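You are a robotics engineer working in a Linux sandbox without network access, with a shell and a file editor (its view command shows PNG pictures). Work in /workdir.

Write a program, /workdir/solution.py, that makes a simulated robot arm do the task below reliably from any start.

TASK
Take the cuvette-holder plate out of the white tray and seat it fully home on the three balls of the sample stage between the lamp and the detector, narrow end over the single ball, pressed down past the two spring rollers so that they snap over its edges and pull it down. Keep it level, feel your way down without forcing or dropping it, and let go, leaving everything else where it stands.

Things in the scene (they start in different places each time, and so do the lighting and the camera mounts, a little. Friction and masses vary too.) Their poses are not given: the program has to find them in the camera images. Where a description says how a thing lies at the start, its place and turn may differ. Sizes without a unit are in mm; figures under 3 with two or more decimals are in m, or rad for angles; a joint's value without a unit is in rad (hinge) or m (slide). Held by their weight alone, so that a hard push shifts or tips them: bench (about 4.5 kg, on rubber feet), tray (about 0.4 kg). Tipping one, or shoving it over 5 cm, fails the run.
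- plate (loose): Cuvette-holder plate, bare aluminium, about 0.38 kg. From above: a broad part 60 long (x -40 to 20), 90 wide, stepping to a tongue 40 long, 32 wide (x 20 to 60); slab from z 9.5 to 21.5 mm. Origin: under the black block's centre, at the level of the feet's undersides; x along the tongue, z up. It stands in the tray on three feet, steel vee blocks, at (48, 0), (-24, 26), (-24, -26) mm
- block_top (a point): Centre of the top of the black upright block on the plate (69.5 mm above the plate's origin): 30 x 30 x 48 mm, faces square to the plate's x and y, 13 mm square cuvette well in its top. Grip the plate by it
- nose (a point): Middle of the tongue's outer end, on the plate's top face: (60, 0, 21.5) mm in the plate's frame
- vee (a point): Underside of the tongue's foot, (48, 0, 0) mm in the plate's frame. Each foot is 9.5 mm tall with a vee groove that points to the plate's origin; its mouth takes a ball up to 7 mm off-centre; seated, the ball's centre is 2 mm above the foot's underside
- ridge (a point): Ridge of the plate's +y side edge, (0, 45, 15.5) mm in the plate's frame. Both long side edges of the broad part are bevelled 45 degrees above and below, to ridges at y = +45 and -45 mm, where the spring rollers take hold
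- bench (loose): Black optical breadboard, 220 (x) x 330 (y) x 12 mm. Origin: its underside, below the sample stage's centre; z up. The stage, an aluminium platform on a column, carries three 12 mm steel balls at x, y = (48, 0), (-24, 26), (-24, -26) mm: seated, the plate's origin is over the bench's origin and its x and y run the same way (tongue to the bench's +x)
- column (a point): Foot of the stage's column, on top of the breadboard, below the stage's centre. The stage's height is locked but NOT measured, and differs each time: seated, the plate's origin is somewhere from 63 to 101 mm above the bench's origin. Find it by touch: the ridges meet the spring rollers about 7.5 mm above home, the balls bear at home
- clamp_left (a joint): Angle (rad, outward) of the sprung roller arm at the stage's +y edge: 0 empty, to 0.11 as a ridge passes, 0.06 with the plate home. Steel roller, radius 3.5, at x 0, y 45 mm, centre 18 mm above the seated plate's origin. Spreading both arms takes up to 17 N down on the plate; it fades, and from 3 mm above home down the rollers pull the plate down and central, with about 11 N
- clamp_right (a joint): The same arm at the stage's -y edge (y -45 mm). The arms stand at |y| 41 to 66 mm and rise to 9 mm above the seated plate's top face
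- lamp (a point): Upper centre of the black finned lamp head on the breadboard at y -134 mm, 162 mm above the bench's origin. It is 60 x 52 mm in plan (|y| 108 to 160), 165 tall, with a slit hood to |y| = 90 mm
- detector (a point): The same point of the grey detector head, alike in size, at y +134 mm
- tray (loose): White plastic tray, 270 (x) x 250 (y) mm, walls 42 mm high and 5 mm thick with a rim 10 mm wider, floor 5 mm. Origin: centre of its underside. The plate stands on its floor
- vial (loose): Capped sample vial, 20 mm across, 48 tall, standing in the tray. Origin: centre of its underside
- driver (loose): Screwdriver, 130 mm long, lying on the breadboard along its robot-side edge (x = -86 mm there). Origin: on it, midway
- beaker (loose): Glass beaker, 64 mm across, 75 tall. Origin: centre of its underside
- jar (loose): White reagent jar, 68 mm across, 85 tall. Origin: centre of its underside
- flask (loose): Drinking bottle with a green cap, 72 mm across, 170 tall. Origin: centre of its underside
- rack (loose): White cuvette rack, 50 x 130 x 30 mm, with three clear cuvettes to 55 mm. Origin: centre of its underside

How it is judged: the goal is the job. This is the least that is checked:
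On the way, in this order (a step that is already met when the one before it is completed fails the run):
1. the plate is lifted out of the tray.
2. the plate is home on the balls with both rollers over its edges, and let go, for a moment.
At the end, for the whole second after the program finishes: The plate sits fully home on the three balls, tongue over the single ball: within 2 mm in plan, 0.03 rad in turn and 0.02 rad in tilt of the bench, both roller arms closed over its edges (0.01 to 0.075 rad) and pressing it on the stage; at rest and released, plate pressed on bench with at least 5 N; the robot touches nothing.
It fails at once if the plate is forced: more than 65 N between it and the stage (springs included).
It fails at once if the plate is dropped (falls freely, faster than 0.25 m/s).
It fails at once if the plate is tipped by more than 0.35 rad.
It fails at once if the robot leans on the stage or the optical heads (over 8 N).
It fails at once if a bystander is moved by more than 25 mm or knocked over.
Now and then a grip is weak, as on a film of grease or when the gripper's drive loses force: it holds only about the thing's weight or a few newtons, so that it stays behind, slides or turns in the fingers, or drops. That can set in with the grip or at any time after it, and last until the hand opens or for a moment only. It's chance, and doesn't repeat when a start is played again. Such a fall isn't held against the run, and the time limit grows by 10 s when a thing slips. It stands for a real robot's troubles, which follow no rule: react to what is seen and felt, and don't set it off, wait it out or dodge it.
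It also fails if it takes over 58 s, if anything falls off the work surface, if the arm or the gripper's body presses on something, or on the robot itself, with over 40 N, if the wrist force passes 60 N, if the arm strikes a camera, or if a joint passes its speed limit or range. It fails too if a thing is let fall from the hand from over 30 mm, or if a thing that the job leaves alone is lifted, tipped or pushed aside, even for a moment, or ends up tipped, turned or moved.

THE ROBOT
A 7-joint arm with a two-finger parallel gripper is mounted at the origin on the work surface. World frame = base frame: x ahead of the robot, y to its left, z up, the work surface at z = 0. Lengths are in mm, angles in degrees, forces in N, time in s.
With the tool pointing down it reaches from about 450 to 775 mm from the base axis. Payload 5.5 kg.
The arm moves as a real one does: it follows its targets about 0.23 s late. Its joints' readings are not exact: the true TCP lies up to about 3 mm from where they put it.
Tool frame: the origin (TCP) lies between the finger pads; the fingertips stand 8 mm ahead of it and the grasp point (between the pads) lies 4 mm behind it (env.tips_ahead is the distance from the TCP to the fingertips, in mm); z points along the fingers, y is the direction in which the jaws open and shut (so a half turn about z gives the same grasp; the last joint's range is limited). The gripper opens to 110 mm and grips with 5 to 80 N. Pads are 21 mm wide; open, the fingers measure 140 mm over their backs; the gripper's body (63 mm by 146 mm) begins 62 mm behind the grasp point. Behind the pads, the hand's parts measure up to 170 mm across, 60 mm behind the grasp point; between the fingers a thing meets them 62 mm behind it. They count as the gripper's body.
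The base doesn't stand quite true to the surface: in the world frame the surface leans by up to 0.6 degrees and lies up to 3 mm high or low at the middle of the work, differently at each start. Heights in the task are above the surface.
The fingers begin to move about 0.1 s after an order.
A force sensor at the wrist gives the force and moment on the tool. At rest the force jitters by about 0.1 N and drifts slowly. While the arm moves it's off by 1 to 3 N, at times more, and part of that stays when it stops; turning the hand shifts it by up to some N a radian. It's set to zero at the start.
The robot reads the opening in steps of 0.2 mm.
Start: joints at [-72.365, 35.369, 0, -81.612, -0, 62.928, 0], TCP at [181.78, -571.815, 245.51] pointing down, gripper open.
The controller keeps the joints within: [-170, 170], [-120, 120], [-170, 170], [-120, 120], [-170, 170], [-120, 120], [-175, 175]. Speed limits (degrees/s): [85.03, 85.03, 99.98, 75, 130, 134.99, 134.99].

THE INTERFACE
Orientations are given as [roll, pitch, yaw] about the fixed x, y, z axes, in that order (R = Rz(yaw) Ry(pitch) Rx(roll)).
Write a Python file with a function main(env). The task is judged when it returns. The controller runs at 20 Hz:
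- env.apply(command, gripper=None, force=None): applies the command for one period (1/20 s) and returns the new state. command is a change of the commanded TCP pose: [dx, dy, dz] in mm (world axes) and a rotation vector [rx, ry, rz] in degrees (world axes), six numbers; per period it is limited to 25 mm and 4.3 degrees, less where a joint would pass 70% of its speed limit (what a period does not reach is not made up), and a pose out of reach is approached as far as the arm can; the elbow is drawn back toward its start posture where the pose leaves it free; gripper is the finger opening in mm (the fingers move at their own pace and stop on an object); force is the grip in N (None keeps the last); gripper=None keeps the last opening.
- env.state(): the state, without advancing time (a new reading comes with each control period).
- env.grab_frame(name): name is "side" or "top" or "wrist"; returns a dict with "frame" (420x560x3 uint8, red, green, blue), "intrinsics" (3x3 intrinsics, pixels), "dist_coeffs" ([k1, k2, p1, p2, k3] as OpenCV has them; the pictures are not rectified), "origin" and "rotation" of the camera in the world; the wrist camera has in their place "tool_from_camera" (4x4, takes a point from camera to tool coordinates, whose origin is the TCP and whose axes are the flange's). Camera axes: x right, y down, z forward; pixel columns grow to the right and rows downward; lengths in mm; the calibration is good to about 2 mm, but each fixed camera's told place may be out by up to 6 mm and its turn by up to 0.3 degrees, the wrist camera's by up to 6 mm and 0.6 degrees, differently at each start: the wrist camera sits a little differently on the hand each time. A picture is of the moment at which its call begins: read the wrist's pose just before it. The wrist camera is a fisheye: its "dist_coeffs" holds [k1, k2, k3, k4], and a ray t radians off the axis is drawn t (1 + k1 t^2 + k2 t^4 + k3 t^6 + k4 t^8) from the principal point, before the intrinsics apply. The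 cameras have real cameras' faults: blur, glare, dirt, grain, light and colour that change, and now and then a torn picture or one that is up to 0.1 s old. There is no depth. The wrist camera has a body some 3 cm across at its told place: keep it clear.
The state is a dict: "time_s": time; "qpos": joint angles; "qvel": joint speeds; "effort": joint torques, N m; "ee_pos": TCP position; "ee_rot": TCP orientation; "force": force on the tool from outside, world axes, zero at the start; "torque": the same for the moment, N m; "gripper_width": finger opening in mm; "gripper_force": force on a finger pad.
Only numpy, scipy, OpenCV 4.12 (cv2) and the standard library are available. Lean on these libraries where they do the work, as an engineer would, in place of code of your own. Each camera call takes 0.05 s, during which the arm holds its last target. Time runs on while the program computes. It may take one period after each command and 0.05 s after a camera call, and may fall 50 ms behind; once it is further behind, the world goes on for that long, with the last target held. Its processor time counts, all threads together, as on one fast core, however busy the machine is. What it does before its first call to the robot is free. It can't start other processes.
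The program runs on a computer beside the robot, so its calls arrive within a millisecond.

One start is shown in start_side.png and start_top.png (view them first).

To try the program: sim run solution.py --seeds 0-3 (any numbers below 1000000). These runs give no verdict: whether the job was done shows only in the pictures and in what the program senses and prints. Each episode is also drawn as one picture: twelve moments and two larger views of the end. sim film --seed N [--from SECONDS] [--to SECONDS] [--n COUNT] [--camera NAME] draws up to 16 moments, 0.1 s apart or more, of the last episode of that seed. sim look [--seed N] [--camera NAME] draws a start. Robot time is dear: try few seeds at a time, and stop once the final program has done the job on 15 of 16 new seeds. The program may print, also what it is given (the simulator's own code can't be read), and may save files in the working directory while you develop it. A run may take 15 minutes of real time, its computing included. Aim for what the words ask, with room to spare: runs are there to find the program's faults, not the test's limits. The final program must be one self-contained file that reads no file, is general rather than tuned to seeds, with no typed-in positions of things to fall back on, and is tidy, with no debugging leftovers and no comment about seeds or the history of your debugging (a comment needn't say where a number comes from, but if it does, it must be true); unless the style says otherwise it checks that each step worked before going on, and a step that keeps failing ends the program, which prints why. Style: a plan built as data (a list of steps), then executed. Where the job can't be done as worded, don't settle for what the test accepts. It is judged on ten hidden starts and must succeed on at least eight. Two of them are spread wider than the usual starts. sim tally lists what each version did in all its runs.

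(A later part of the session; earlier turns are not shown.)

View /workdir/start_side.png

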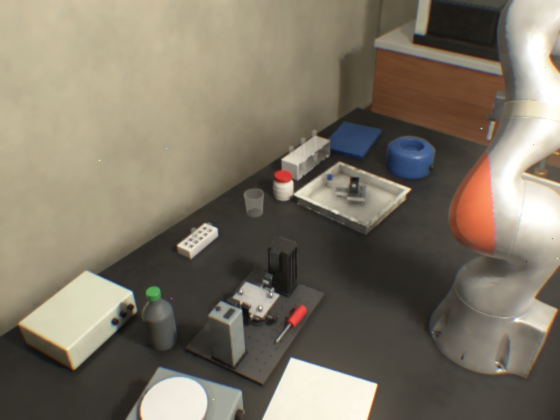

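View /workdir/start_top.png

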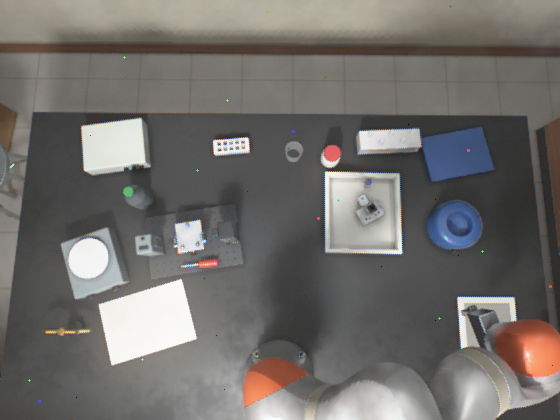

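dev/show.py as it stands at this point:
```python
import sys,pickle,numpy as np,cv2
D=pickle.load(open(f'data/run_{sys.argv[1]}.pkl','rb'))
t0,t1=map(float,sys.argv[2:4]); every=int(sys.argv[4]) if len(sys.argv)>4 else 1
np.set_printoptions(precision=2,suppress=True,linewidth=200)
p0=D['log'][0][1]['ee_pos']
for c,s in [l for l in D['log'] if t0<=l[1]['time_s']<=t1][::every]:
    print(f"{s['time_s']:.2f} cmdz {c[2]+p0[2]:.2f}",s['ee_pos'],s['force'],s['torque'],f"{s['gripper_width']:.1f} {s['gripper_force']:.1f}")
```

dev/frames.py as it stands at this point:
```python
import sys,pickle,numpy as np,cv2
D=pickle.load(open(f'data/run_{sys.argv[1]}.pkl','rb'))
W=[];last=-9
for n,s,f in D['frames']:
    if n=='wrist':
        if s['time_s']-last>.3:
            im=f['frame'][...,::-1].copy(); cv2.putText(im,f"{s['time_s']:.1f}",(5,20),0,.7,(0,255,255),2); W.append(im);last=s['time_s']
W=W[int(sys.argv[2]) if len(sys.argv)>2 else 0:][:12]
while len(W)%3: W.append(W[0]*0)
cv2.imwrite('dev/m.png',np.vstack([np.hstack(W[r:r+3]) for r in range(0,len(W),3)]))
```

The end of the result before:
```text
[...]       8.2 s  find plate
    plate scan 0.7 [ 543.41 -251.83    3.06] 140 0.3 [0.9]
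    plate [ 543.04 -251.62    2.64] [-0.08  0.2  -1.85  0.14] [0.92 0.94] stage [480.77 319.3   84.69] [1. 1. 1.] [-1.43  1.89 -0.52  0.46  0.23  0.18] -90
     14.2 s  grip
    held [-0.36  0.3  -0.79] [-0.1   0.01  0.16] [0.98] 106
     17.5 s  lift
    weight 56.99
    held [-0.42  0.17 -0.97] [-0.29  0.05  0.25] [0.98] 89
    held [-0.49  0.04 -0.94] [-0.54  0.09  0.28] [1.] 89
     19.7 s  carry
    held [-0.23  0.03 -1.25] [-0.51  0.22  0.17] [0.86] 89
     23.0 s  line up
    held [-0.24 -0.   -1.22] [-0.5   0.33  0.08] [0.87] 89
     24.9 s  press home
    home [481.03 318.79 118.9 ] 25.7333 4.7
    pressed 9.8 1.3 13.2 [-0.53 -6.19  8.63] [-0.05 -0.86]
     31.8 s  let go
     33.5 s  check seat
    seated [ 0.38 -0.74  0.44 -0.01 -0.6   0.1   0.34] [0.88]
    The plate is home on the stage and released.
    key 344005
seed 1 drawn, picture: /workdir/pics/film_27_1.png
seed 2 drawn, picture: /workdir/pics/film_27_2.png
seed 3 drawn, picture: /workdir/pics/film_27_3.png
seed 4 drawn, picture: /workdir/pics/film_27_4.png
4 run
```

```bash
cd /workdir; python3 dev/show.py 344005 15 18.2 1; python3 dev/frames.py 344005 3; sim film --seed 4 --from 15.5 --to 18 --n 6 --camera wrist
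```

View /workdir/dev/m.png

```text
15.03 cmdz 62.08 [ 543.18 -251.49   85.05] [0.2  0.62 0.15] [0.02 0.01 0.  ] 60.0 0.0
15.08 cmdz 57.11 [ 543.14 -251.5    79.97] [-0.31  0.76 -0.43] [ 0.02  0.   -0.  ] 60.0 0.0
15.13 cmdz 52.86 [ 543.16 -251.55   74.84] [ 0.51  1.4  -0.58] [ 0.03  0.   -0.  ] 60.0 0.0
15.18 cmdz 49.58 [ 543.12 -251.53   69.75] [-0.2   0.54 -1.19] [ 0.02  0.   -0.01] 60.0 0.0
15.23 cmdz 47.40 [ 543.05 -251.57   64.87] [ 0.42  0.17 -0.2 ] [ 0.02  0.   -0.  ] 60.0 0.0
15.28 cmdz 46.21 [ 543.01 -251.59   60.44] [ 0.08  0.09 -0.15] [0.03 0.   0.  ] 60.0 0.0
15.33 cmdz 45.73 [ 542.93 -251.6    56.58] [ 0.91  0.22 -1.03] [0.02 0.   0.  ] 60.0 0.0
15.38 cmdz 45.62 [ 542.88 -251.55   53.47] [ 0.58  0.73 -0.43] [ 0.03  0.01 -0.  ] 60.0 0.0
15.43 cmdz 45.59 [ 542.86 -251.56   51.08] [-0.09  0.64 -0.3 ] [ 0.02  0.01 -0.  ] 60.0 0.0
15.48 cmdz 45.41 [ 542.84 -251.57   49.34] [-0.34  0.67 -0.29] [ 0.02  0.   -0.  ] 60.0 0.0
15.53 cmdz 44.97 [ 542.81 -251.56   48.1 ] [-0.03  0.39 -0.4 ] [ 0.02 -0.   -0.  ] 60.0 0.0
15.58 cmdz 44.17 [ 542.86 -251.56   47.21] [ 0.04  0.64 -0.06] [0.02 0.01 0.  ] 60.0 0.0
15.63 cmdz 42.97 [ 542.83 -251.57   46.46] [-0.11  0.5   0.23] [0.01 0.01 0.  ] 60.0 0.0
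15.68 cmdz 41.45 [ 542.86 -251.56   45.75] [-0.06  0.55  0.43] [ 0.02  0.   -0.  ] 60.0 0.0
15.73 cmdz 39.80 [ 542.85 -251.56   44.92] [0.04 0.37 0.23] [0.02 0.01 0.  ] 60.0 0.0
15.78 cmdz 38.28 [ 542.89 -251.6    43.94] [-0.09  0.57  0.36] [ 0.02  0.01 -0.  ] 60.0 0.0
15.83 cmdz 37.08 [ 542.88 -251.6    42.78] [-0.36  0.82  0.24] [ 0.02  0.01 -0.  ] 60.0 0.0
15.88 cmdz 36.28 [ 542.92 -251.58   41.55] [0.1  0.22 0.46] [ 0.02  0.   -0.  ] 60.0 0.0
15.93 cmdz 35.84 [ 542.87 -251.59   40.25] [ 0.23  0.69 -0.05] [0.03 0.01 0.  ] 60.0 0.0
15.98 cmdz 35.66 [ 542.88 -251.59   39.13] [-0.17  0.47 -0.31] [ 0.02  0.01 -0.  ] 60.0 0.0
16.03 cmdz 35.62 [ 542.85 -251.58   38.14] [-0.27  0.43 -0.23] [0.02 0.   0.  ] 60.0 0.0
16.08 cmdz 35.62 [ 542.87 -251.56   37.42] [-1.8   1.29 13.38] [0.48 0.73 0.01] 60.0 7.6
16.13 cmdz 35.62 [ 542.9  -251.53   37.22] [-5.48  2.92 29.14] [1.16 1.97 0.06] 60.0 14.5
16.18 cmdz 35.62 [ 542.9  -251.58   37.12] [-7.73  3.88 37.71] [1.53 2.63 0.08] 60.0 18.8
16.23 cmdz 35.62 [ 542.99 -251.65   37.08] [-7.64  4.03 42.44] [1.68 2.7  0.04] 60.0 21.2
16.28 cmdz 35.62 [ 543.09 -251.61   37.02] [-7.93  4.25 45.82] [1.78 2.87 0.03] 60.0 22.9
16.33 cmdz 35.62 [ 543.16 -251.62   37.02] [-8.13  4.3  48.05] [ 1.84  2.97 -0.  ] 60.0 24.0
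16.38 cmdz 35.62 [ 543.2  -251.63   37.01] [-8.37  4.4  49.6 ] [ 1.88  3.03 -0.02] 60.0 24.8
16.43 cmdz 35.62 [ 543.21 -251.69   36.99] [-8.55  4.49 50.65] [ 1.91  3.08 -0.01] 60.0 25.3
16.48 cmdz 35.62 [ 543.22 -251.67   36.99] [-8.84  4.65 51.54] [ 1.94  3.15 -0.02] 60.0 25.7
16.53 cmdz 35.62 [ 543.23 -251.68   37.  ] [-8.99  4.66 52.08] [ 1.96  3.18 -0.02] 60.0 26.0
16.58 cmdz 35.62 [ 543.23 -251.69   37.  ] [-9.04  4.69 52.41] [ 1.97  3.21 -0.02] 60.0 26.2
16.63 cmdz 35.62 [ 543.2  -251.69   36.97] [-9.08  4.85 52.69] [ 1.99  3.23 -0.03] 60.0 26.3
16.68 cmdz 35.62 [ 543.22 -251.72   36.98] [-9.13  4.92 52.99] [ 1.99  3.25 -0.03] 60.0 26.4
16.73 cmdz 35.62 [ 543.2  -251.7    36.96] [-9.32  4.92 52.99] [ 2.    3.25 -0.02] 60.0 26.4
16.78 cmdz 35.62 [ 543.23 -251.68   36.98] [-9.24  4.89 53.19] [ 2.01  3.26 -0.02] 60.0 26.5
16.83 cmdz 35.62 [ 543.21 -251.7    36.95] [-9.24  4.85 53.22] [ 2.01  3.27 -0.03] 60.0 26.5
16.88 cmdz 35.62 [ 543.24 -251.71   37.  ] [-9.4   4.98 53.3 ] [ 2.01  3.27 -0.03] 60.0 26.6
16.93 cmdz 35.62 [ 543.21 -251.68   36.97] [-9.27  4.94 53.35] [ 2.02  3.27 -0.03] 60.0 26.6
16.98 cmdz 35.62 [ 543.25 -251.65   36.99] [-9.31  4.92 53.42] [ 2.01  3.28 -0.04] 60.0 26.6
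17.03 cmdz 35.62 [ 543.23 -251.67   36.99] [-9.31  4.9  53.34] [ 2.02  3.28 -0.03] 60.0 26.6
17.08 cmdz 35.62 [ 543.25 -251.68   36.99] [-9.32  5.03 53.38] [ 2.03  3.28 -0.04] 60.0 26.6
17.13 cmdz 35.62 [ 543.22 -251.69   36.97] [-9.33  4.9  53.41] [ 2.03  3.29 -0.03] 60.0 26.7
17.18 cmdz 35.62 [ 543.27 -251.66   37.02] [-9.43  5.1  53.44] [ 2.03  3.28 -0.04] 60.0 26.7
17.23 cmdz 35.62 [ 543.22 -251.72   37.  ] [-9.38  5.02 53.52] [ 2.03  3.29 -0.04] 60.0 26.7
17.28 cmdz 35.62 [ 543.28 -251.5    36.99] [-8.02  7.5  52.7 ] [ 2.2   2.69 -0.02] 51.1 26.4
17.33 cmdz 35.62 [ 544.   -252.05   37.12] [ 7.32 -4.45 38.7 ] [0.18 0.16 0.01] 34.7 47.3
17.38 cmdz 35.62 [ 543.76 -251.98   37.01] [-1.08  1.14 47.96] [0.97 1.34 0.01] 29.8 106.3
17.43 cmdz 35.62 [ 543.78 -251.97   37.03] [-1.86  1.71 45.42] [1.08 1.52 0.  ] 29.8 105.9
17.48 cmdz 35.62 [ 543.8  -251.98   37.04] [-1.8   1.68 45.5 ] [ 1.09  1.52 -0.  ] 29.8 105.9
17.53 cmdz 35.62 [ 543.76 -252.     37.04] [-1.8   1.77 45.59] [1.08 1.52 0.  ] 29.8 105.9
17.73 cmdz 35.70 [ 543.8  -251.96   37.04] [-1.71  1.76 45.5 ] [ 1.09  1.52 -0.  ] 29.8 105.9
17.78 cmdz 36.03 [ 543.8  -251.95   37.04] [-1.71  1.67 45.05] [ 1.08  1.51 -0.  ] 29.8 105.9
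17.83 cmdz 36.85 [ 543.78 -251.97   37.04] [-1.17  1.41 42.85] [ 1.02  1.4  -0.  ] 29.8 105.6
17.88 cmdz 38.35 [ 543.73 -251.97   37.1 ] [ 0.27  0.77 35.72] [ 0.88  1.07 -0.  ] 29.8 104.9
17.93 cmdz 40.53 [ 543.72 -251.95   37.24] [ 3.01 -0.63 22.35] [ 0.48  0.32 -0.01] 29.8 103.0
17.98 cmdz 43.12 [ 543.54 -251.82   37.53] [ 2.   -0.13  4.86] [ 0.15 -0.01 -0.02] 29.8 95.8
18.03 cmdz 45.72 [ 543.01 -251.6    38.  ] [-0.4   0.77 -4.31] [0.05 0.04 0.  ] 29.8 89.4
18.08 cmdz 47.90 [ 542.79 -251.51   39.21] [ 0.31  0.38 -4.06] [0.03 0.02 0.  ] 29.8 89.4
18.13 cmdz 49.40 [ 542.74 -251.48   40.92] [ 0.18  0.72 -3.65] [0.03 0.01 0.  ] 29.8 89.4
18.18 cmdz 50.22 [ 542.81 -251.5    42.81] [ 0.02  0.31 -3.59] [ 0.02  0.   -0.  ] 29.8 89.4
picture: /workdir/pics/part_0_4.png
```

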